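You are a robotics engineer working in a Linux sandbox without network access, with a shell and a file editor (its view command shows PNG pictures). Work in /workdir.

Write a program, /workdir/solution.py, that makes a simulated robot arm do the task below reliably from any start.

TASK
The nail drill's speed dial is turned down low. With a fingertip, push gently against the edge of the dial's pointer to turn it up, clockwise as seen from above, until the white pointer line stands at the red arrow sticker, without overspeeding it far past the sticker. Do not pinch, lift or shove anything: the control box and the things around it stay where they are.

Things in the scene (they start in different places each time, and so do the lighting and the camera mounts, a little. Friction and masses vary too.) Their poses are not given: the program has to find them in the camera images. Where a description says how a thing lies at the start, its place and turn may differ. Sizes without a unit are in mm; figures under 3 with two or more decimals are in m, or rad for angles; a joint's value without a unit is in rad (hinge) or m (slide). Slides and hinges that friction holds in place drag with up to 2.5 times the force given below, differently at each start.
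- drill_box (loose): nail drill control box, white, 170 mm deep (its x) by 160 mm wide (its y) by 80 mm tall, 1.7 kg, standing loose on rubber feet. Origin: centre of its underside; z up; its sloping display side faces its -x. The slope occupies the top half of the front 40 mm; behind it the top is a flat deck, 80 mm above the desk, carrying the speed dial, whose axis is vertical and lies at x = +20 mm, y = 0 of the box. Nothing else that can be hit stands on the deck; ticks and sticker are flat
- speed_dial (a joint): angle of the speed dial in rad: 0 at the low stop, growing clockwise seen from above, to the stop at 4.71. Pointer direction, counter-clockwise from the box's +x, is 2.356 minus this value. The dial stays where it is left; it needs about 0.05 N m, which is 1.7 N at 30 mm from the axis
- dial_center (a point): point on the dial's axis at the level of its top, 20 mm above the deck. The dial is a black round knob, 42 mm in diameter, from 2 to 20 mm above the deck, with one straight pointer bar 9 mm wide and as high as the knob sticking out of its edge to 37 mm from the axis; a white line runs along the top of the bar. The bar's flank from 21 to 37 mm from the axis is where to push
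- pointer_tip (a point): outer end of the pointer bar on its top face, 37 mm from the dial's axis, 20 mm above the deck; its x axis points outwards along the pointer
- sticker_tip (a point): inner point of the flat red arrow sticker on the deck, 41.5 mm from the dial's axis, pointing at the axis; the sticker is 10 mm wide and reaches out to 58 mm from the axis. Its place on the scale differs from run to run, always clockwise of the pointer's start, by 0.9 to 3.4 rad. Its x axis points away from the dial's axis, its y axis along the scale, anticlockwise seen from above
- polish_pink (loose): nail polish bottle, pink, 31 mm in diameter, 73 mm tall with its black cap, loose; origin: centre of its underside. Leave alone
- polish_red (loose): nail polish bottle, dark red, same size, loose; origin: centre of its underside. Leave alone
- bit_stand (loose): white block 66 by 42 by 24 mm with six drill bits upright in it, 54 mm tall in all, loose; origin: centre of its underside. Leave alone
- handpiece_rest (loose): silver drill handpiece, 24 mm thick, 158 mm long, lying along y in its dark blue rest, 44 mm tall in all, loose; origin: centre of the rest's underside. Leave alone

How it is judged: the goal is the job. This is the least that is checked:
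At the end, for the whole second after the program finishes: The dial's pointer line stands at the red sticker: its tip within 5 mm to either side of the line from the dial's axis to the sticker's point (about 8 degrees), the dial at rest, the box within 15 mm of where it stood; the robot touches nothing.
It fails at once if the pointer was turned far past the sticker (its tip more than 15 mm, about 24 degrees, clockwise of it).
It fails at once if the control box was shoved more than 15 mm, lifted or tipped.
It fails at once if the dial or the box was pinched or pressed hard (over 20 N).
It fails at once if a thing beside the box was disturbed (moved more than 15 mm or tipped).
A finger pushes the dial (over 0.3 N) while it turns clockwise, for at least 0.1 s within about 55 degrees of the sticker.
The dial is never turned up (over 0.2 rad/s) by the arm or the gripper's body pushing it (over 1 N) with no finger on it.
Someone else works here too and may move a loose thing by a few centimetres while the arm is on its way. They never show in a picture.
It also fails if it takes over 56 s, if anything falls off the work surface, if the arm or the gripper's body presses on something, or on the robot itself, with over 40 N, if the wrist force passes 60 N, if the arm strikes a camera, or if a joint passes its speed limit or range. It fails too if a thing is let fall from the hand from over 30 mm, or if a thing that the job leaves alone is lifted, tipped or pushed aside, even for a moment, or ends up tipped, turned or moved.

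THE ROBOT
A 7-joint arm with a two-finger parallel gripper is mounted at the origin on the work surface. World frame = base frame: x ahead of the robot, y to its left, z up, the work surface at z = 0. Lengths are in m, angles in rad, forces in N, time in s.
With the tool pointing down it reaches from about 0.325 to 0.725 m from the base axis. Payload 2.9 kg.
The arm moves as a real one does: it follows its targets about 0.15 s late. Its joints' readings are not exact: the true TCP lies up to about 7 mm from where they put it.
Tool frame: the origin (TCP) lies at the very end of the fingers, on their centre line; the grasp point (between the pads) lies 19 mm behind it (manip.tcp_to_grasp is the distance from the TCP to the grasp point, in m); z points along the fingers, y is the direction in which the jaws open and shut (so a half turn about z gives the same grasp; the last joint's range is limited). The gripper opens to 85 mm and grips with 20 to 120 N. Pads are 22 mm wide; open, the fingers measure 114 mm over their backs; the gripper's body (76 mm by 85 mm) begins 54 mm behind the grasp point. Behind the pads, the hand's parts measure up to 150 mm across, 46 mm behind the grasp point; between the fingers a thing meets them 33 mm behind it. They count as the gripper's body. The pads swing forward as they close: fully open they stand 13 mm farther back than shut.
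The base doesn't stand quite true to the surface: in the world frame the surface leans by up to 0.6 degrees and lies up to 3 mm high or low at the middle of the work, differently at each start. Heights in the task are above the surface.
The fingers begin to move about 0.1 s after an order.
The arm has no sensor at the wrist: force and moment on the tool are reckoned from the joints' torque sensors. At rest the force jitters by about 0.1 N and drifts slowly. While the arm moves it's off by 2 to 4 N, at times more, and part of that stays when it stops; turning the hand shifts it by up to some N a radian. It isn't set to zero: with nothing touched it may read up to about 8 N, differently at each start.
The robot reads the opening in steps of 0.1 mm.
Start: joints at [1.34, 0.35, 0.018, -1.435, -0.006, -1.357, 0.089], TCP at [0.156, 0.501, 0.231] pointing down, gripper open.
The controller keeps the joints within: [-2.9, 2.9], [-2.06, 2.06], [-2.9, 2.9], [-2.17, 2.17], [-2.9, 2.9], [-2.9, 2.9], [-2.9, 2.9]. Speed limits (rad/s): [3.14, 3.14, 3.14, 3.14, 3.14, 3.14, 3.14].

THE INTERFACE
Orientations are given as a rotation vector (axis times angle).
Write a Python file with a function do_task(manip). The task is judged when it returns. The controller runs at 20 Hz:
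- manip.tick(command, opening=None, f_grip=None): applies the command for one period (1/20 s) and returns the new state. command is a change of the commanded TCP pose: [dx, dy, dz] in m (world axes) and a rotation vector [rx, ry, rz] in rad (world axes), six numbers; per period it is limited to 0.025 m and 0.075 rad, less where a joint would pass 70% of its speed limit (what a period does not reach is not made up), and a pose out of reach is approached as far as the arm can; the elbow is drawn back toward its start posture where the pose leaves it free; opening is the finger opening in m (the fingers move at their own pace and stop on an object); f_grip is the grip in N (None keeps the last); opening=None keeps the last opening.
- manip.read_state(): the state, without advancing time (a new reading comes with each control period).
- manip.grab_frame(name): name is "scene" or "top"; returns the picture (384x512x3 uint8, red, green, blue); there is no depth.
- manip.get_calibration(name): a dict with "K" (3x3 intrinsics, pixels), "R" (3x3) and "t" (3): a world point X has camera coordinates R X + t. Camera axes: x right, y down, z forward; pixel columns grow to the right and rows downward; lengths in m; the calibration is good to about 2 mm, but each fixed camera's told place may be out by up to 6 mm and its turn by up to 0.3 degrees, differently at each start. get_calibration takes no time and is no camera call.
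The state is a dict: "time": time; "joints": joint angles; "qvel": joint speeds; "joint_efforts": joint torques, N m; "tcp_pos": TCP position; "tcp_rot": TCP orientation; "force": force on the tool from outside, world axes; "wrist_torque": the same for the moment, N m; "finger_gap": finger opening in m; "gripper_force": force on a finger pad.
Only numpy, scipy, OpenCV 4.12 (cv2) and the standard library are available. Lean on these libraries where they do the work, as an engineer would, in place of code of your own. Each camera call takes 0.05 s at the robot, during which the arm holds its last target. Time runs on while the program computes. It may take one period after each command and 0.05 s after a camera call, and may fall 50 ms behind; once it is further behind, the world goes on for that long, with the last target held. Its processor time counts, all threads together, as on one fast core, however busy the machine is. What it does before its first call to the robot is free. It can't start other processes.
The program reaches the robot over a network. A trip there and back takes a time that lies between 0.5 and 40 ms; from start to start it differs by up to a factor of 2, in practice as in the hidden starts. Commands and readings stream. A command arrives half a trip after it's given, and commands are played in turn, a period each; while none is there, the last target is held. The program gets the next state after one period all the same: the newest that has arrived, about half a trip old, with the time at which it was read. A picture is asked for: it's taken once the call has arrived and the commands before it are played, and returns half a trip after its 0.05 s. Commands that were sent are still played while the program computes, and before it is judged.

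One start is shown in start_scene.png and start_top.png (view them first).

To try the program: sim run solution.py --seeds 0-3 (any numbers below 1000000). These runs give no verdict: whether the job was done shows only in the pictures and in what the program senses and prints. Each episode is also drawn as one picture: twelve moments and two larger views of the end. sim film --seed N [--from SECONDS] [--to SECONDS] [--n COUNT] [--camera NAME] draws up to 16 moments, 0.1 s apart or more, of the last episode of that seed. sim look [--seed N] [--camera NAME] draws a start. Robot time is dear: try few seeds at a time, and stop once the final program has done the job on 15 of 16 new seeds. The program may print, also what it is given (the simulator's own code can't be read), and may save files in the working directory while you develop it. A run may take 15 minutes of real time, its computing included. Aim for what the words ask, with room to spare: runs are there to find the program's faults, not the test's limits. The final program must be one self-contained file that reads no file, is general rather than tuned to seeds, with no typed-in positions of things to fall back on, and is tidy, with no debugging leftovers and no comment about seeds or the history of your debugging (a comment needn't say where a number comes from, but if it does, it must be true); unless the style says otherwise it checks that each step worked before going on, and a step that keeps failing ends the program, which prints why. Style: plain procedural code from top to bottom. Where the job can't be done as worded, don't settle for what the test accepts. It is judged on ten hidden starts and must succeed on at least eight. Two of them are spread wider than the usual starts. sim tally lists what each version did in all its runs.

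View /workdir/start_scene.png

View /workdir/start_top.png

```bash
cd /workdir; ls -la; sim --help; sim run --help; sim look --help; sim film --help; python3 -V; nproc
```

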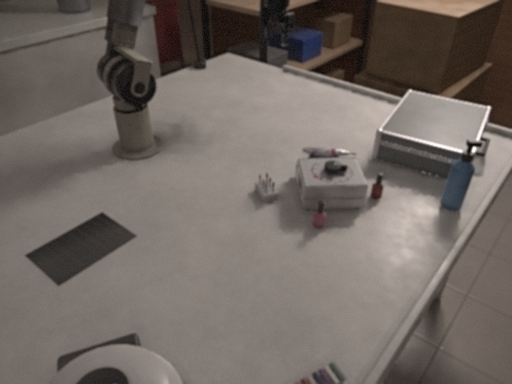

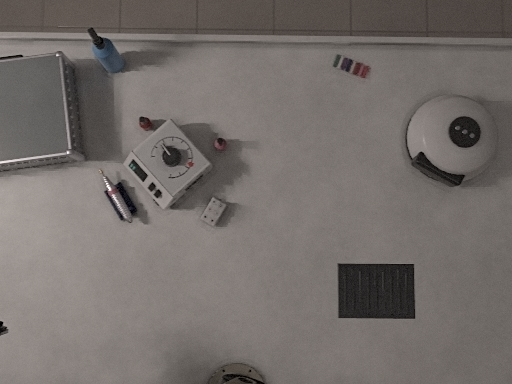

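```text
total 492
drwxr-xr-x  3 agent agent   4096 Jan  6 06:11 .
drwxr-xr-x 23 root  root    4096 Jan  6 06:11 ..
drwxr-xr-x  2 agent agent   4096 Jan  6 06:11 pics
-rw-r--r--  1 agent agent 242684 Jan  1  1970 start_scene.png
-rw-r--r--  1 agent agent 241720 Jan  1  1970 start_top.png
usage: sim [-h] {run,look,film,tally} ...

positional arguments:
  {run,look,film,tally}

options:
  -h, --help            show this help message and exit
usage: sim run [-h] [--seeds SEEDS] [--film] program

positional arguments:
  program

options:
  -h, --help     show this help message and exit
  --seeds SEEDS
  --film
usage: sim look [-h] [--seed SEED] [--camera CAMERA]

options:
  -h, --help       show this help message and exit
  --seed SEED
  --camera CAMERA
usage: sim film [-h] [--seed SEED] [--from START] [--to STOP] [--n N]
                [--camera CAMERA]

options:
  -h, --help       show this help message and exit
  --seed SEED
  --from START
  --to STOP
  --n N
  --camera CAMERA
Python 3.13.15
4
```

```bash
cd /workdir; mkdir -p data; cat > probe.py <<'E'
import numpy as np, pickle, time, os
def do_task(manip):
    s=manip.read_state(); print(s)
    d={'s':s}
    for n in ('top','scene'):
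        d[n]=[manip.grab_frame(n) for _ in range(4)]
        d[n+'_c']=manip.get_calibration(n); print(n,d[n+'_c'])
    print([a for a in dir(manip) if not a.startswith('_')], manip.tcp_to_grasp)
    k=len(os.listdir('data'))
    pickle.dump(d,open('data/p%d_%d.pkl'%(k,os.getpid()),'wb'))
E
sim run probe.py --seeds 0-3; ls data pics; sim look --seed 5 --camera top; sim tally
```

```text
seed 0: ran (1.87 s)
  peaks (forces smoothed over 0.04 s; joint_speed as a share of its limit): {'wrist_N': 0.01, 'joint_speed': 0.0}
  printed:
    {'time': 0.0, 'joints': array([ 1.33723437,  0.34981843,  0.0222596 , -1.44131782, -0.00615107,
           -1.35570789,  0.09051083]), 'qvel': array([-0.00293338, -0.00221023, -0.00253836, -0.00012888,  0.00076524,
            0.00474157,  0.00024877]), 'joint_efforts': array([  0.32118431, -36.87272345,  -1.00330071,  12.54532512,
            -1.67586456,  -0.68364333,  -0.0623976 ]), 'tcp_pos': array([0.15493366, 0.49965233, 0.22853417]), 'tcp_rot': array([ 2.52834449,  1.86095344, -0.00776154]), 'force': array([ 1.77316784,  1.67832869, -2.70086157]), 'wrist_torque': array([ 0.2188956 , -0.41664756, -0.11634725]), 'gripper_force': 0.0, 'finger_gap': 0.085436}
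    top {'K': array([[514.33997487,   0.        , 250.83190255],
           [  0.        , 514.33997487, 187.47222765],
           [  0.        ,   0.        ,   1.        ]]), 'R': array([[-0.00732413, -0.99996497, -0.00405119],
           [-0.99001081,  0.00782154, -0.14077433],
           [ 0.14080109,  0.00297968, -0.99003342]]), 't': array([-0.03283919,  0.54795466,  1.27952182])}
    scene {'K': array([[431.13962635,   0.        , 260.75574594],
           [  0.        , 431.13962635, 188.89626356],
           [  0.        ,   0.        ,   1.        ]]), 'R': array([[ 0.80888707,  0.58794789,  0.00435704],
           [ 0.35728152, -0.48562854, -0.7978188 ],
           [-0.46695997,  0.64690201, -0.60288156]]), 't': array([-0.41472139, -0.13360951,  1.34809197])}
    ['IKError', 'get_calibration', 'grab_frame', 'read_state', 'tcp_to_grasp', 'tick'] 0.0187
seed 1: ran (1.82 s)
  peaks (forces smoothed over 0.04 s; joint_speed as a share of its limit): {'wrist_N': 0.08, 'joint_speed': 0.0}
  printed:
    {'time': 0.0, 'joints': array([ 1.34402059,  0.34980438,  0.02225156, -1.43476309, -0.00634633,
           -1.35576727,  0.09083992]), 'qvel': array([-0.00430146, -0.00114941,  0.00195733,  0.00280057,  0.00113635,
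            0.0024849 ,  0.00114147]), 'joint_efforts': array([ -0.20268589, -35.13144267,  -1.04750927,  18.32882972,
            -2.11285759,   0.4914845 ,  -0.06165585]), 'tcp_pos': array([0.15214634, 0.50319566, 0.23101483]), 'tcp_rot': array([-2.52254298e+00, -1.86924879e+00, -8.62523630e-05]), 'force': array([-0.22794186, -2.83325209, -0.72972806]), 'wrist_torque': array([-0.12118489,  0.03015966, -0.10946701]), 'gripper_force': 0.0, 'finger_gap': 0.085436}
    top {'K': array([[514.33997487,   0.        , 250.83190255],
           [  0.        , 514.33997487, 187.47222765],
           [  0.        ,   0.        ,   1.        ]]), 'R': array([[-2.00068496e-02, -9.99793884e-01, -3.45182857e-03],
           [-9.89856522e-01,  2.02934681e-02, -1.40613802e-01],
           [ 1.40654869e-01,  6.03575832e-04, -9.90058505e-01]]), 't': array([-0.01031069,  0.54421422,  1.30001787])}
    scene {'K': array([[431.13962635,   0.        , 260.75574594],
           [  0.        , 431.13962635, 188.89626356],
           [  0.        ,   0.        ,   1.        ]]), 'R': array([[ 8.16550403e-01,  5.77273785e-01,  6.46068573e-04],
           [ 3.29457617e-01, -4.65096288e-01, -8.21670933e-01],
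           [-4.74028605e-01,  6.71148583e-01, -5.69961806e-01]]), 't': array([-0.42405323, -0.11868375,  1.34072588])}
    ['IKError', 'get_calibration', 'grab_frame', 'read_state', 'tcp_to_grasp', 'tick'] 0.0187
seed 2: ran (1.84 s)
  peaks (forces smoothed over 0.04 s; joint_speed as a share of its limit): {'wrist_N': 0.01, 'joint_speed': 0.0}
  printed:
    {'time': 0.0, 'joints': array([ 1.33594487,  0.34980715,  0.02229892, -1.43475112, -0.00616321,
           -1.35557402,  0.09055382]), 'qvel': array([ 1.65971676e-03,  6.33120263e-05,  1.91836985e-03, -1.55467859e-03,
            5.30666921e-04,  5.18731981e-04,  2.88787664e-04]), 'joint_efforts': array([-4.21782921e-01, -3.68491896e+01, -1.37667211e+00,  1.81691794e+01,
           -2.40167622e+00, -1.45020550e-01, -1.81340626e-02]), 'tcp_pos': array([0.15614205, 0.50203386, 0.231007  ]), 'tcp_rot': array([-2.52957341e+00, -1.85925048e+00, -1.34351819e-04]), 'force': array([-0.14803931, -0.06569269, -2.64600794]), 'wrist_torque': array([ 0.08027996,  0.18688168, -0.01169214]), 'gripper_force': 0.0, 'finger_gap': 0.085436}
    top {'K': array([[514.33997487,   0.        , 250.83190255],
           [  0.        , 514.33997487, 187.47222765],
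           [  0.        ,   0.        ,   1.        ]]), 'R': array([[ 0.01445016, -0.99974059,  0.01760524],
           [-0.98903702, -0.01687881, -0.14669994],
           [ 0.14695904, -0.0152924 , -0.98902436]]), 't': array([-0.04457739,  0.54972804,  1.29952702])}
    scene {'K': array([[431.13962635,   0.        , 260.75574594],
           [  0.        , 431.13962635, 188.89626356],
           [  0.        ,   0.        ,   1.        ]]), 'R': array([[ 0.80616852,  0.59151046, -0.01441199],
           [ 0.34723649, -0.4926892 , -0.79792492],
           [-0.47908157,  0.63825758, -0.60258453]]), 't': array([-0.41407837, -0.14578163,  1.34888805])}
    ['IKError', 'get_calibration', 'grab_frame', 'read_state', 'tcp_to_grasp', 'tick'] 0.0187
seed 3: ran (1.82 s)
  peaks (forces smoothed over 0.04 s; joint_speed as a share of its limit): {'wrist_N': 0.29, 'joint_speed': 0.0}
  printed:
    {'time': 0.0, 'joints': array([ 1.33607088,  0.34979392,  0.02229056, -1.43475957, -0.00603368,
           -1.35557347,  0.0909118 ]), 'qvel': array([-0.00245437,  0.00058914, -0.00283921, -0.00023733, -0.00285106,
           -0.00186547,  0.00019438]), 'joint_efforts': array([  0.41361469, -34.51256248,  -0.60614702,  16.14310436,
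            -1.70693347,  -0.37003111,   0.03668985]), 'tcp_pos': array([0.15604289, 0.50205561, 0.23100445]), 'tcp_rot': array([-2.52974462e+00, -1.85885558e+00, -1.12611592e-05]), 'force': array([1.16712522, 0.81277644, 1.70569353]), 'wrist_torque': array([ 0.11081246, -0.11193091, -0.03133602]), 'gripper_force': 0.0, 'finger_gap': 0.085436}
    top {'K': array([[514.33997487,   0.        , 250.83190255],
           [  0.        , 514.33997487, 187.47222765],
           [  0.        ,   0.        ,   1.        ]]), 'R': array([[ 0.0233473 , -0.99968929, -0.00873065],
           [-0.99155746, -0.02204142, -0.12778095],
           [ 0.12754882,  0.01164029, -0.99176399]]), 't': array([-0.02303474,  0.52599297,  1.30812279])}
    scene {'K': array([[431.13962635,   0.        , 260.75574594],
           [  0.        , 431.13962635, 188.89626356],
           [  0.        ,   0.        ,   1.        ]]), 'R': array([[ 0.80504117,  0.59319764,  0.0050263 ],
           [ 0.36328405, -0.48628684, -0.79470108],
           [-0.46897058,  0.64159306, -0.60698018]]), 't': array([-0.41250855, -0.15901927,  1.35263339])}
    ['IKError', 'get_calibration', 'grab_frame', 'read_state', 'tcp_to_grasp', 'tick'] 0.0187
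4 run
data:
p0_877.pkl
p1_875.pkl
p2_881.pkl
p3_876.pkl

pics:
picture: /workdir/pics/look_1.png
version 1, probe.py: 4 runs, on seeds 0-3; peak wrist force 0 N, highest fall 0 mm, largest shift of a thing to be left alone 0 mm
The program as it stands hasn't run.
```

```bash
cd /workdir; cat > v.py <<'E'
import pickle,glob,cv2,numpy as np
rows=[]
for f in sorted(glob.glob('data/p*.pkl')):
    d=pickle.load(open(f,'rb'))
    print(np.std(np.array(d['top'],float),0).mean(), np.mean(d['top']))
    rows.append(np.hstack([d['top'][0],d['scene'][0]]))
cv2.imwrite('a.png',np.vstack(rows)[...,::-1])
E
python3 v.py; ls -la pics; python3 -c "import cv2;print(cv2.imread('pics/look_1.png').shape)"
```

View /workdir/a.png

View /workdir/pics/look_1.png

```text
1.450514133357846 125.26342307196722
1.5146069524534254 120.552670372857
1.47089362728706 124.24684058295355
1.6253636063391543 109.63808695475261
total 248
drwxr-xr-x 2 agent agent   4096 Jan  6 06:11 .
drwxr-xr-x 4 agent agent   4096 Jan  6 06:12 ..
-rw-r--r-- 1 agent agent 245543 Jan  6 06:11 look_1.png
(384, 512, 3)
```

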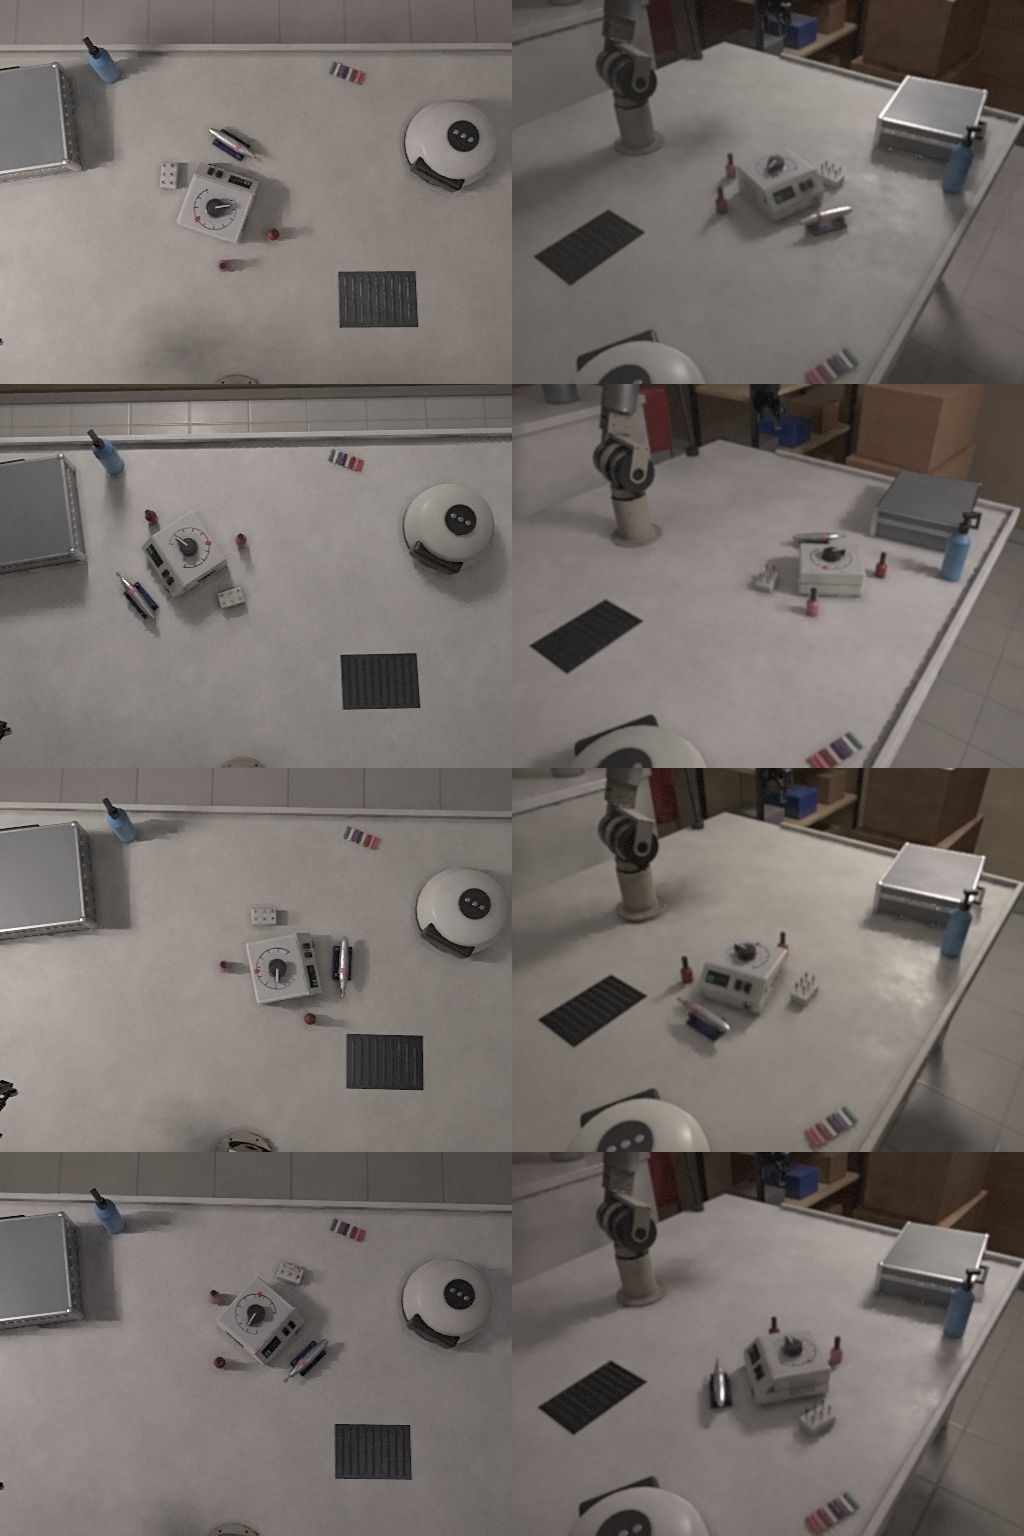

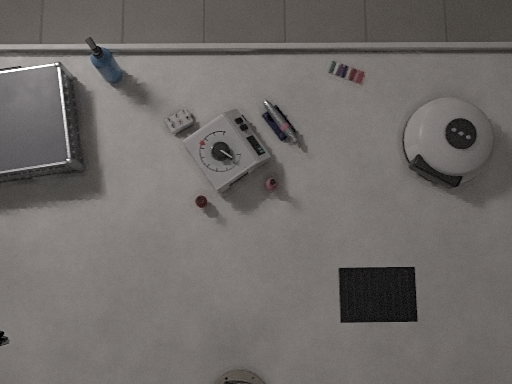

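```bash
cd /workdir; cat > v.py <<'E'
import pickle,glob,cv2,numpy as np
def rect(img,c,cx,cy,z,half=0.11,res=0.0005):
    n=int(2*half/res)
    u=(np.arange(n)-n/2)*res
    X=cx-u[:,None]+0*u[None]; Y=cy-u[None]+0*u[:,None]
    P=np.stack([X,Y,np.full_like(X,z)],-1)@c['R'].T+c['t']
    p=P@c['K'].T; p=(p[...,:2]/p[...,2:]).astype(np.float32)
    return cv2.remap(img,p[...,0],p[...,1],cv2.INTER_CUBIC)
def bp(c,u,v,z):
    o=-c['R'].T@c['t']; d=c['R'].T@np.linalg.solve(c['K'],[u,v,1]); return o+d*(z-o[2])/d[2]
rows=[]
for f,px in zip(sorted(glob.glob('data/p*.pkl')),[(216,207),(188,163),(277,199),(255,160)]):
    d=pickle.load(open(f,'rb'))
    P=bp(d['top_c'],*px,0.1);print(P,-d['top_c']['R'].T@d['top_c']['t'],-d['scene_c']['R'].T@d['scene_c']['t'])
    t=np.mean(d['top'],0).astype(np.uint8);s=np.mean(d['scene'],0).astype(np.uint8)
    rows.append(np.hstack([rect(d['top'][0],d['top_c'],P[0],P[1],.1),rect(t,d['top_c'],P[0],P[1],.08),rect(s,d['scene_c'],P[0],P[1],.08)]))
cv2.imwrite('a.png',np.clip(np.vstack(rows)[...,::-1]*1.4,0,255))
E
python3 v.py
```

View /workdir/a.png

```text
[0.49170857 0.04780079 0.1       ] [ 0.36208245 -0.04093645  1.34377428] [ 1.01270398 -0.69313342  0.70795058]
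[0.60013189 0.13440265 0.1       ] [ 0.35563386 -0.02213722  1.36358219] [ 1.02090452 -0.71023084  0.66691752]
[ 0.4905784  -0.07712355  0.1       ] [ 0.35524054 -0.02666087  1.36435984] [ 1.0242008  -0.70047008  0.69672226]
[ 0.61147655 -0.04445579  0.1       ] [ 0.35336829 -0.01541419  1.36669374] [ 1.03066505 -0.68783137  0.69052858]
[ WARN:0@0.844] global loadsave.cpp:1063 imwrite_ Unsupported depth image for selected encoder is fallbacked to CV_8U.
```

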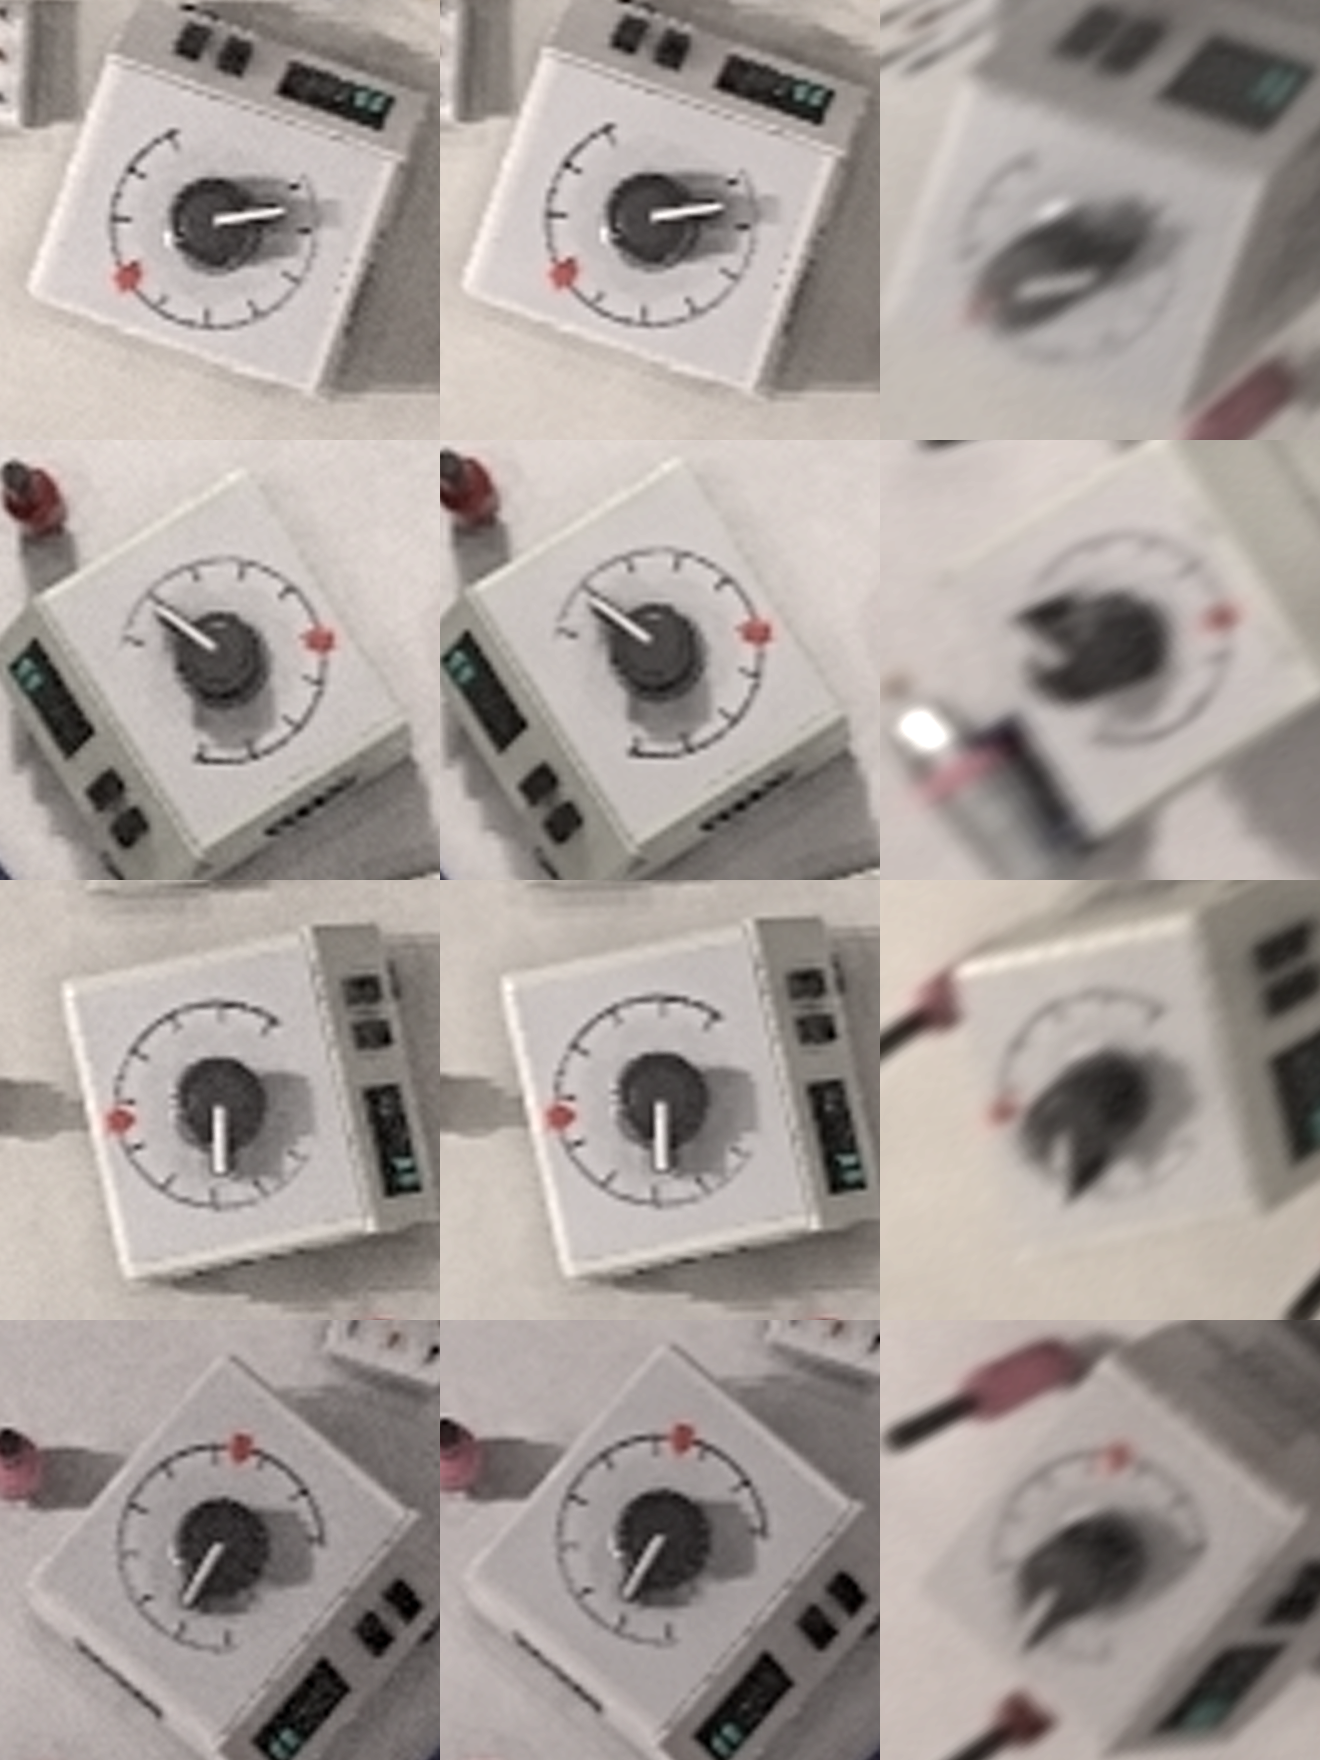

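```bash
cd /workdir; mkdir -p looks; for s in $(seq 10 33); do p=$(sim look --seed $s --camera top | awk '{print $2}'); mv $p looks/t$s.png; done; ls looks | wc -l
cat > vis.py <<'E'
import cv2
import numpy as np
from scipy.optimize import least_squares

DECK_Z = 0.080
KNOB_Z = 0.100
KNOB_R = 0.021
SCALE_R = 0.052

def unit(angle):
    return np.stack([np.cos(angle), np.sin(angle)], -1)

def wrap(angle):
    return (angle + np.pi) % (2 * np.pi) - np.pi

def sample(image, calib, xy, z):
    """Image values at a 2-D grid of points xy on the level plane at height z."""
    world = np.dstack([xy, np.full(xy.shape[:2], z)])
    pixel = (world @ calib["R"].T + calib["t"]) @ calib["K"].T
    pixel = (pixel[..., :2] / pixel[..., 2:]).astype(np.float32)
    return cv2.remap(image, pixel, None, cv2.INTER_CUBIC, borderMode=cv2.BORDER_REPLICATE)

def polar(image, calib, centre, angles, radii, z):
    """Image values around centre: a row per angle, a column per radius."""
    return sample(image, calib, centre + unit(angles)[:, None] * radii[:, None], z)

def knob_candidates(grey, calib):
    """Places that look most like a dark disc on a bright deck, best first."""
    step = 0.003
    grid = np.dstack(np.meshgrid(np.arange(0.2, 0.9, step), np.arange(-0.55, 0.55, step)))
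    plan = sample(grey, calib, grid, KNOB_Z)
    radius = step * np.hypot(*np.mgrid[-14:15, -14:15])
    template = np.clip((radius - KNOB_R) / step + 0.5, 0, 1).astype(np.float32)
    score = cv2.matchTemplate(plan, template, cv2.TM_CCOEFF_NORMED)
    peaks = np.argwhere((score == cv2.dilate(score, np.ones((15, 15)))) & (score > 0.4))
    peaks = sorted(peaks, key=lambda p: -score[p[0], p[1]])
    return [grid[row + 14, col + 14] for row, col in peaks[:6]]

def fit_scale(grey, calib, centre):
    """Centre of the printed scale arc, and the share of a full circle that was seen of it."""
    angles = np.radians(np.arange(0, 360, 3))
    for reach in (0.008, 0.004):
        radii = SCALE_R + np.arange(-reach, reach, 0.0002)
        inner, mid, outer = (polar(grey, calib, centre, angles, radii + d, DECK_Z) for d in (-0.003, 0, 0.003))
        dip = (inner + outer - 2 * mid) / (inner + outer + 1)
        seen = dip.max(1) > 0.08
        if seen.sum() < 20:
            return centre, 0.0
        points = (centre + unit(angles) * radii[dip.argmax(1), None])[seen]
        fit = least_squares(lambda p: np.linalg.norm(points - p[:2], axis=1) - p[2], [*centre, SCALE_R], loss="cauchy", f_scale=0.0005, x_scale=0.001)
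        centre = fit.x[:2]
    DBG['R']=fit.x[2]
    return centre, np.sum(np.abs(fit.fun) < 0.001) / len(angles)

def peak_angle(angles, score):
    """Angle of the centroid of the upper half of the highest peak."""
    offset = wrap(angles - angles[score.argmax()])
    weight = np.clip(score - score.max() / 2, 0, None) * (np.abs(offset) < 0.25)
    return angles[score.argmax()] + weight @ offset / (weight.sum() + 1e-9)
DBG={}
def find_dial(image, calib):
    image = image.astype(np.float32)
    grey = image.mean(2)
    red = (image[..., 0] - image[..., 1:].mean(2)) / (grey + 10)
    angles = np.radians(np.arange(0, 360, 1.0))
    for k,guess in enumerate(knob_candidates(grey, calib)):
        centre, share = fit_scale(grey, calib, guess)
        redness = polar(red, calib, centre, angles, np.arange(0.046, 0.057, 0.001), DECK_Z).mean(1)
        redness -= np.median(redness)
        if share < 0.35 or redness.max() < 0.15:
            continue
        along = centre + unit(angles)[:, None] * np.arange(0.008, 0.033, 0.001)[:, None]
        across = 0.0033 * unit(angles + np.pi / 2)[:, None]
        left, mid, right = (sample(grey, calib, along + s * across, KNOB_Z) for s in (1, 0, -1))
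        line = (mid - (left + right) / 2).mean(1) / np.median(polar(grey,calib,centre,angles,np.array([.04]),DECK_Z))
        a=peak_angle(angles,line)
        DBG.update(k=k,share=share,red=redness.max(),line=line.max(),second=line[np.abs(wrap(angles-a))>.4].max(),dg=(guess-centre)*1e3)
        return centre, a, peak_angle(angles, redness)
    return None
E
cat > tv.py <<'E'
import pickle,glob,time
from vis import *
S=[]
for f in sorted(glob.glob('data/p*.pkl')):
    d=pickle.load(open(f,'rb')); S.append((d['top'][0],d['top_c']))
c=d['top_c']
for f in ['start_top.png']+sorted(glob.glob('looks/t*.png')): S.append((cv2.imread(f)[...,::-1].copy(),c))
T=[]
for im,c in S:
    t=time.process_time(); r=find_dial(im,c); t=time.process_time()-t
    if r is None: print('none'); T.append(cv2.resize(im,(260,260))); continue
    ce,a,b=r
    print(ce.round(4),round(a,3),round((a-b)%(2*np.pi),2),{k:np.round(v,4).tolist() for k,v in DBG.items()},round(t,3))
    u=(np.arange(260)-130)*.0005
    g=ce+np.dstack(np.meshgrid(u,-u))
    v=cv2.convertScaleAbs(sample(im,c,g,.1),alpha=1.4)
    cv2.line(v,(130,130),(int(130+74*np.cos(a)),int(130-74*np.sin(a))),(0,0,255),1);cv2.circle(v,(130,130),42,(0,255,0),1)
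    T.append(v)
while len(T)%6: T.append(T[0]*0)
cv2.imwrite('a.png',np.vstack([np.hstack(T[i:i+6]) for i in range(0,len(T),6)])[...,::-1])
E
python3 tv.py
```

View /workdir/a.png

```text
24
[0.4912 0.0523] 4.866 2.76 {'R': 0.0517, 'k': 1, 'share': 0.7083, 'red': 0.4571000039577484, 'line': 0.9016000032424927, 'second': 0.04270000010728836, 'dg': [-0.2126, -2.3253]} 0.094
[0.6037 0.1356] 0.902 2.27 {'R': 0.0512, 'k': 0, 'share': 0.725, 'red': 0.4343999922275543, 'line': 0.7250000238418579, 'second': 0.02800000086426735, 'dg': [-4.7414, -1.5665]} 0.09
[ 0.4903 -0.077 ] 3.102 1.38 {'R': 0.0516, 'k': 2, 'share': 0.7333, 'red': 0.44339999556541443, 'line': 0.628600001335144, 'second': 0.05530000105500221, 'dg': [0.7474, -2.0408]} 0.079
[ 0.6119 -0.0452] 2.608 2.81 {'R': 0.0514, 'k': 2, 'share': 0.7167, 'red': 0.4724999964237213, 'line': 0.6880000233650208, 'second': 0.04360000044107437, 'dg': [-0.9496, -0.817]} 0.054
[0.6199 0.1687] 0.682 2.58 {'R': 0.0524, 'k': 1, 'share': 0.6917, 'red': 0.47350001335144043, 'line': 0.6485999822616577, 'second': 0.0560000017285347, 'dg': [-2.9199, -4.6682]} 0.058
[ 0.5836 -0.1334] 1.751 1.59 {'R': 0.0516, 'k': 1, 'share': 0.7, 'red': 0.424699991941452, 'line': 0.7720999717712402, 'second': 0.04439999908208847, 'dg': [-2.6322, -2.6456]} 0.054
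[ 0.5286 -0.0677] 3.318 2.42 {'R': 0.0514, 'k': 1, 'share': 0.7083, 'red': 0.4537000060081482, 'line': 0.5956000089645386, 'second': 0.05620000138878822, 'dg': [-1.5751, -2.3241]} 0.052
[0.5999 0.1728] 3.442 2.49 {'R': 0.0522, 'k': 0, 'share': 0.7083, 'red': 0.4260999858379364, 'line': 0.6409000158309937, 'second': 0.033399999141693115, 'dg': [-3.867, -2.7602]} 0.05
[ 6.857e-01 -2.000e-04] 5.738 2.75 {'R': 0.0522, 'k': 2, 'share': 0.6917, 'red': 0.36250001192092896, 'line': 0.5613999962806702, 'second': 0.04520000144839287, 'dg': [-2.6672, -0.8387]} 0.061
[ 0.4597 -0.1383] 4.176 1.9 {'R': 0.052, 'k': 0, 'share': 0.725, 'red': 0.4796000123023987, 'line': 0.8919000029563904, 'second': 0.05790000036358833, 'dg': [-1.7415, -0.6626]} 0.051
[0.6499 0.0484] 1.514 1.78 {'R': 0.0515, 'k': 2, 'share': 0.6833, 'red': 0.3075000047683716, 'line': 0.5796999931335449, 'second': 0.04320000112056732, 'dg': [-2.8503, -1.3717]} 0.059
[0.532  0.0024] 1.409 2.42 {'R': 0.0513, 'k': 1, 'share': 0.7083, 'red': 0.43849998712539673, 'line': 0.7954000234603882, 'second': 0.03920000046491623, 'dg': [-2.0241, -0.3934]} 0.051
[ 0.6478 -0.2002] 6.078 2.29 {'R': 0.0529, 'k': 0, 'share': 0.675, 'red': 0.3788999915122986, 'line': 0.491100013256073, 'second': 0.034299999475479126, 'dg': [-3.8262, 1.2402]} 0.053
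[0.4803 0.0245] 1.559 2.55 {'R': 0.0513, 'k': 0, 'share': 0.7083, 'red': 0.4375, 'line': 0.7821000218391418, 'second': 0.05040000006556511, 'dg': [-1.3353, -1.4674]} 0.064
[0.4982 0.132 ] 4.524 2.91 {'R': 0.0516, 'k': 1, 'share': 0.725, 'red': 0.34630000591278076, 'line': 0.7542999982833862, 'second': 0.0551999993622303, 'dg': [-1.1762, -4.0176]} 0.055
[ 0.5806 -0.0631] 0.427 2.15 {'R': 0.052, 'k': 0, 'share': 0.7167, 'red': 0.4447000026702881, 'line': 0.6431999802589417, 'second': 0.0333000011742115, 'dg': [0.3971, -0.8954]} 0.053
[0.5762 0.1188] 2.077 1.93 {'R': 0.0524, 'k': 1, 'share': 0.7, 'red': 0.3522999882698059, 'line': 0.6360999941825867, 'second': 0.023000000044703484, 'dg': [-1.2332, -5.838]} 0.055
[ 0.5268 -0.0173] 2.465 1.65 {'R': 0.0525, 'k': 0, 'share': 0.7167, 'red': 0.503000020980835, 'line': 0.6725999712944031, 'second': 0.04050000011920929, 'dg': [0.1695, -1.6668]} 0.054
[0.469  0.0736] 6.223 2.11 {'R': 0.0513, 'k': 1, 'share': 0.725, 'red': 0.42980000376701355, 'line': 0.4975999891757965, 'second': 0.06610000133514404, 'dg': [-2.046, -2.5662]} 0.054
[ 0.5455 -0.0267] 5.58 2.58 {'R': 0.052, 'k': 0, 'share': 0.725, 'red': 0.4496999979019165, 'line': 0.6919999718666077, 'second': 0.02459999918937683, 'dg': [-0.4796, -1.2537]} 0.054
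[ 0.5113 -0.1894] 5.649 2.75 {'R': 0.0517, 'k': 0, 'share': 0.7083, 'red': 0.36550000309944153, 'line': 0.599399983882904, 'second': 0.061799999326467514, 'dg': [-2.3011, -0.601]} 0.058
[ 0.4815 -0.081 ] 0.081 2.24 {'R': 0.0513, 'k': 1, 'share': 0.7167, 'red': 0.4242999851703644, 'line': 0.521399974822998, 'second': 0.033900000154972076, 'dg': [-2.5346, -1.0369]} 0.06
[ 0.577  -0.1701] 3.552 1.01 {'R': 0.0517, 'k': 1, 'share': 0.7167, 'red': 0.482699990272522, 'line': 0.7099999785423279, 'second': 0.027799999341368675, 'dg': [1.0413, -1.8645]} 0.059
[0.6183 0.0711] 0.195 1.85 {'R': 0.0515, 'k': 0, 'share': 0.6667, 'red': 0.46619999408721924, 'line': 0.5105000138282776, 'second': 0.06239999830722809, 'dg': [-1.2504, -3.1476]} 0.056
[0.6034 0.0301] 2.453 2.25 {'R': 0.0524, 'k': 1, 'share': 0.7083, 'red': 0.4918000102043152, 'line': 0.5835999846458435, 'second': 0.03310000151395798, 'dg': [-1.3589, -1.1145]} 0.055
[ 0.4164 -0.1049] 6.041 1.43 {'R': 0.0524, 'k': 1, 'share': 0.7167, 'red': 0.43880000710487366, 'line': 0.5503000020980835, 'second': 0.05009999871253967, 'dg': [-0.4156, -1.1335]} 0.071
[ 0.586  -0.0964] 4.032 2.37 {'R': 0.0515, 'k': 1, 'share': 0.7167, 'red': 0.4551999866962433, 'line': 0.8195000290870667, 'second': 0.03689999878406525, 'dg': [-1.9978, -0.5897]} 0.052
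[ 0.5907 -0.0819] 4.697 0.96 {'R': 0.0527, 'k': 1, 'share': 0.7333, 'red': 0.517300009727478, 'line': 0.885699987411499, 'second': 0.059300001710653305, 'dg': [-0.7177, -0.0913]} 0.06
[ 0.5171 -0.1322] 0.197 3.27 {'R': 0.0532, 'k': 0, 'share': 0.7333, 'red': 0.46470001339912415, 'line': 0.5472999811172485, 'second': 0.03709999844431877, 'dg': [-2.0968, -0.7932]} 0.054
```

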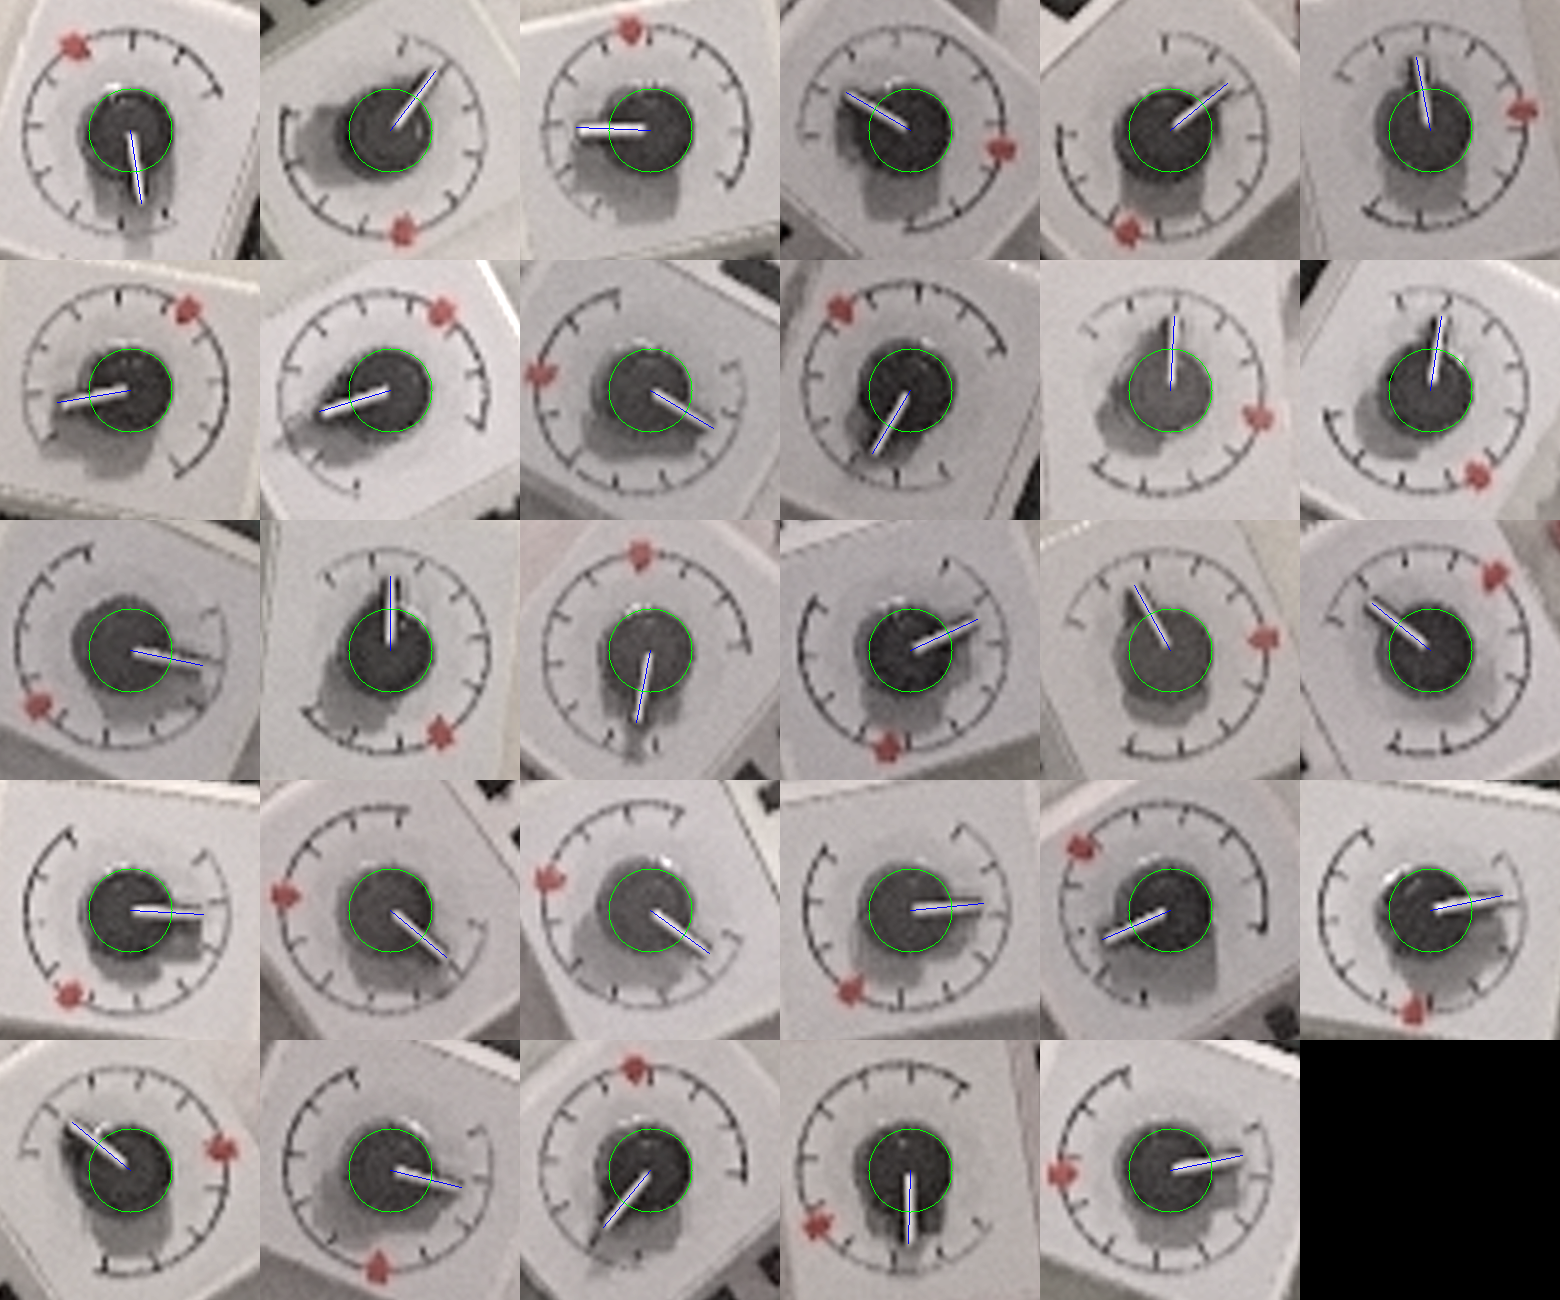

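```bash
cd /workdir; rm -f probe.py; (cat vis.py; cat <<'E'
import pickle,os
from scipy.spatial.transform import Rotation as Rot
def do_task(manip):
    L=[];F=[]
    s=manip.read_state()
    R0=Rot.from_rotvec(s['tcp_rot']); x=R0.as_matrix()[:,0]
    cmd=np.array([*s['tcp_pos'],np.arctan2(x[1],x[0])])
    tag=['go']
    def step(p):
        d=p-cmd; s=manip.tick([*d[:3],0,0,d[3]],opening=0.0,f_grip=40); cmd[:]=p; L.append((tag[0],cmd.copy(),s)); return s
    def move(p,v=.3,w=1.2):
        p=np.array(p); a=cmd.copy(); n=int(max(np.linalg.norm(p[:3]-a[:3])/v,abs(p[3]-a[3])/w,.2)*1.57*20)+1
        for i in range(1,n+1): step(a+(p-a)*(1-np.cos(np.pi*i/n))/2)
    def hold(n):
        for i in range(n): step(cmd.copy())
    def shot(): F.append((L[-1][2]['time'] if L else 0,manip.grab_frame('top'),manip.grab_frame('scene')))
    def touch(d,v,dist,name,thr=4):
        tag[0]=name; fs=[]
        for i in range(int(dist/v*20)):
            s=step(cmd+np.r_[d,0]*v/20); fs.append(-s['force']@d)
            if i>10 and fs[-1]-np.median(fs[-10:-3])>thr: break
        hold(8); tag[0]='go'
    c=manip.get_calibration('top'); shot()
    ce,a,b=find_dial(F[0][1],c)
    az=np.arctan2(ce[1],ce[0]); yaw=az+wrap(2*(a-az))/2
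    move([*(np.linalg.norm(ce)*unit(az+.5)),.17,yaw]);hold(5);shot()
    move([*(np.linalg.norm(ce)*unit(az+.35)),.15,yaw]);hold(5);shot()
    move([*ce,.125,yaw]);hold(5);shot()
    move([*((np.linalg.norm(ce)-.15)*unit(az)),.14,yaw]);hold(5);shot()
    move([*(np.linalg.norm(ce)*unit(az+.4)),.15,yaw]);hold(5);shot()
    ce2,a,b=find_dial(F[-1][1],c); print(ce,ce2); ce=ce2
    move([*ce,.118,yaw]);hold(5)
    touch(np.array([0,0,-1.]),.01,.035,'z')
    z=L[-1][2]['tcp_pos'][2]; print(z); shot()
    move([*ce,z+.01,yaw])
    for k,da in enumerate((np.pi/2,np.pi,-np.pi/2)):
        u=unit(a+da)
        move([*(ce+u*.048),z+.01,yaw],.15); move([*cmd[:2],z-.011,yaw],.1); hold(3)
        touch(np.r_[-u,0],.012,.035,'s%d'%k,3); print((L[-1][2]['tcp_pos'][:2]-ce)@u); shot()
        move(cmd+np.r_[u*.005,0,0]); move([*cmd[:2],z+.01,yaw],.1)
    move([*(np.linalg.norm(ce)*unit(az+.4)),.15,yaw]);hold(5);shot()
    print(ce,a,b,find_dial(F[-1][1],c))
    pickle.dump((L,F,c,manip.get_calibration('scene'),ce,a),open('data/q%d.pkl'%int(ce[0]*1e4),'wb'))
E
) > probe2.py; sim run probe2.py --seeds 0-2; ls data pics
```

```text
seed 0: ran (28.29 s)
  peaks (forces smoothed over 0.04 s; joint_speed as a share of its limit): {'wrist_N': 19.09, 'joint_speed': 0.26}
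  printed:
    [0.49121262 0.05232531] [0.49120957 0.05230545]
    0.10371459246133234
    0.02823666787254005
    0.026243883445135927
    0.03578257574257984
    [0.49120957 0.05230545] 4.86595100375826 2.109985183997421 (array([0.49117981, 0.05231074]), np.float64(4.8670083986647485), np.float64(2.109965596654791))
seed 1: ran (26.52 s)
  peaks (forces smoothed over 0.04 s; joint_speed as a share of its limit): {'wrist_N': 11.37, 'joint_speed': 0.27}
  printed:
    [0.60374139 0.1355665 ] [0.60372009 0.13559881]
    0.0999723162073414
    0.0178321493730628
    0.036747939341187356
    0.04898451794322808
    [0.60372009 0.13559881] 0.9007823995028323 4.913934984435329 (array([0.60368013, 0.13559362]), np.float64(0.8988166126315862), np.float64(4.913147874537602))
seed 2: ran (27.98 s)
  peaks (forces smoothed over 0.04 s; joint_speed as a share of its limit): {'wrist_N': 13.6, 'joint_speed': 0.27}
  printed:
    [ 0.61194957 -0.04518297] [ 0.61200261 -0.045172  ]
    0.10018749535553678
    0.042173102172476426
    0.029668261285422562
    0.0249462404387715
    [ 0.61200261 -0.045172  ] 2.608572750584682 6.081250084405879 (array([ 0.61197092, -0.04513477]), np.float64(2.625675856267262), np.float64(6.080826461516165))
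seed 0 drawn, picture: /workdir/pics/film_7_0.png
seed 1 drawn, picture: /workdir/pics/film_7_1.png
seed 2 drawn, picture: /workdir/pics/film_7_2.png
3 run
data:
p0_877.pkl
p1_875.pkl
p2_881.pkl
p3_876.pkl
q4912.pkl
q6037.pkl
q6120.pkl

pics:
film_7_0.png
film_7_1.png
film_7_2.png
look_1.png
```

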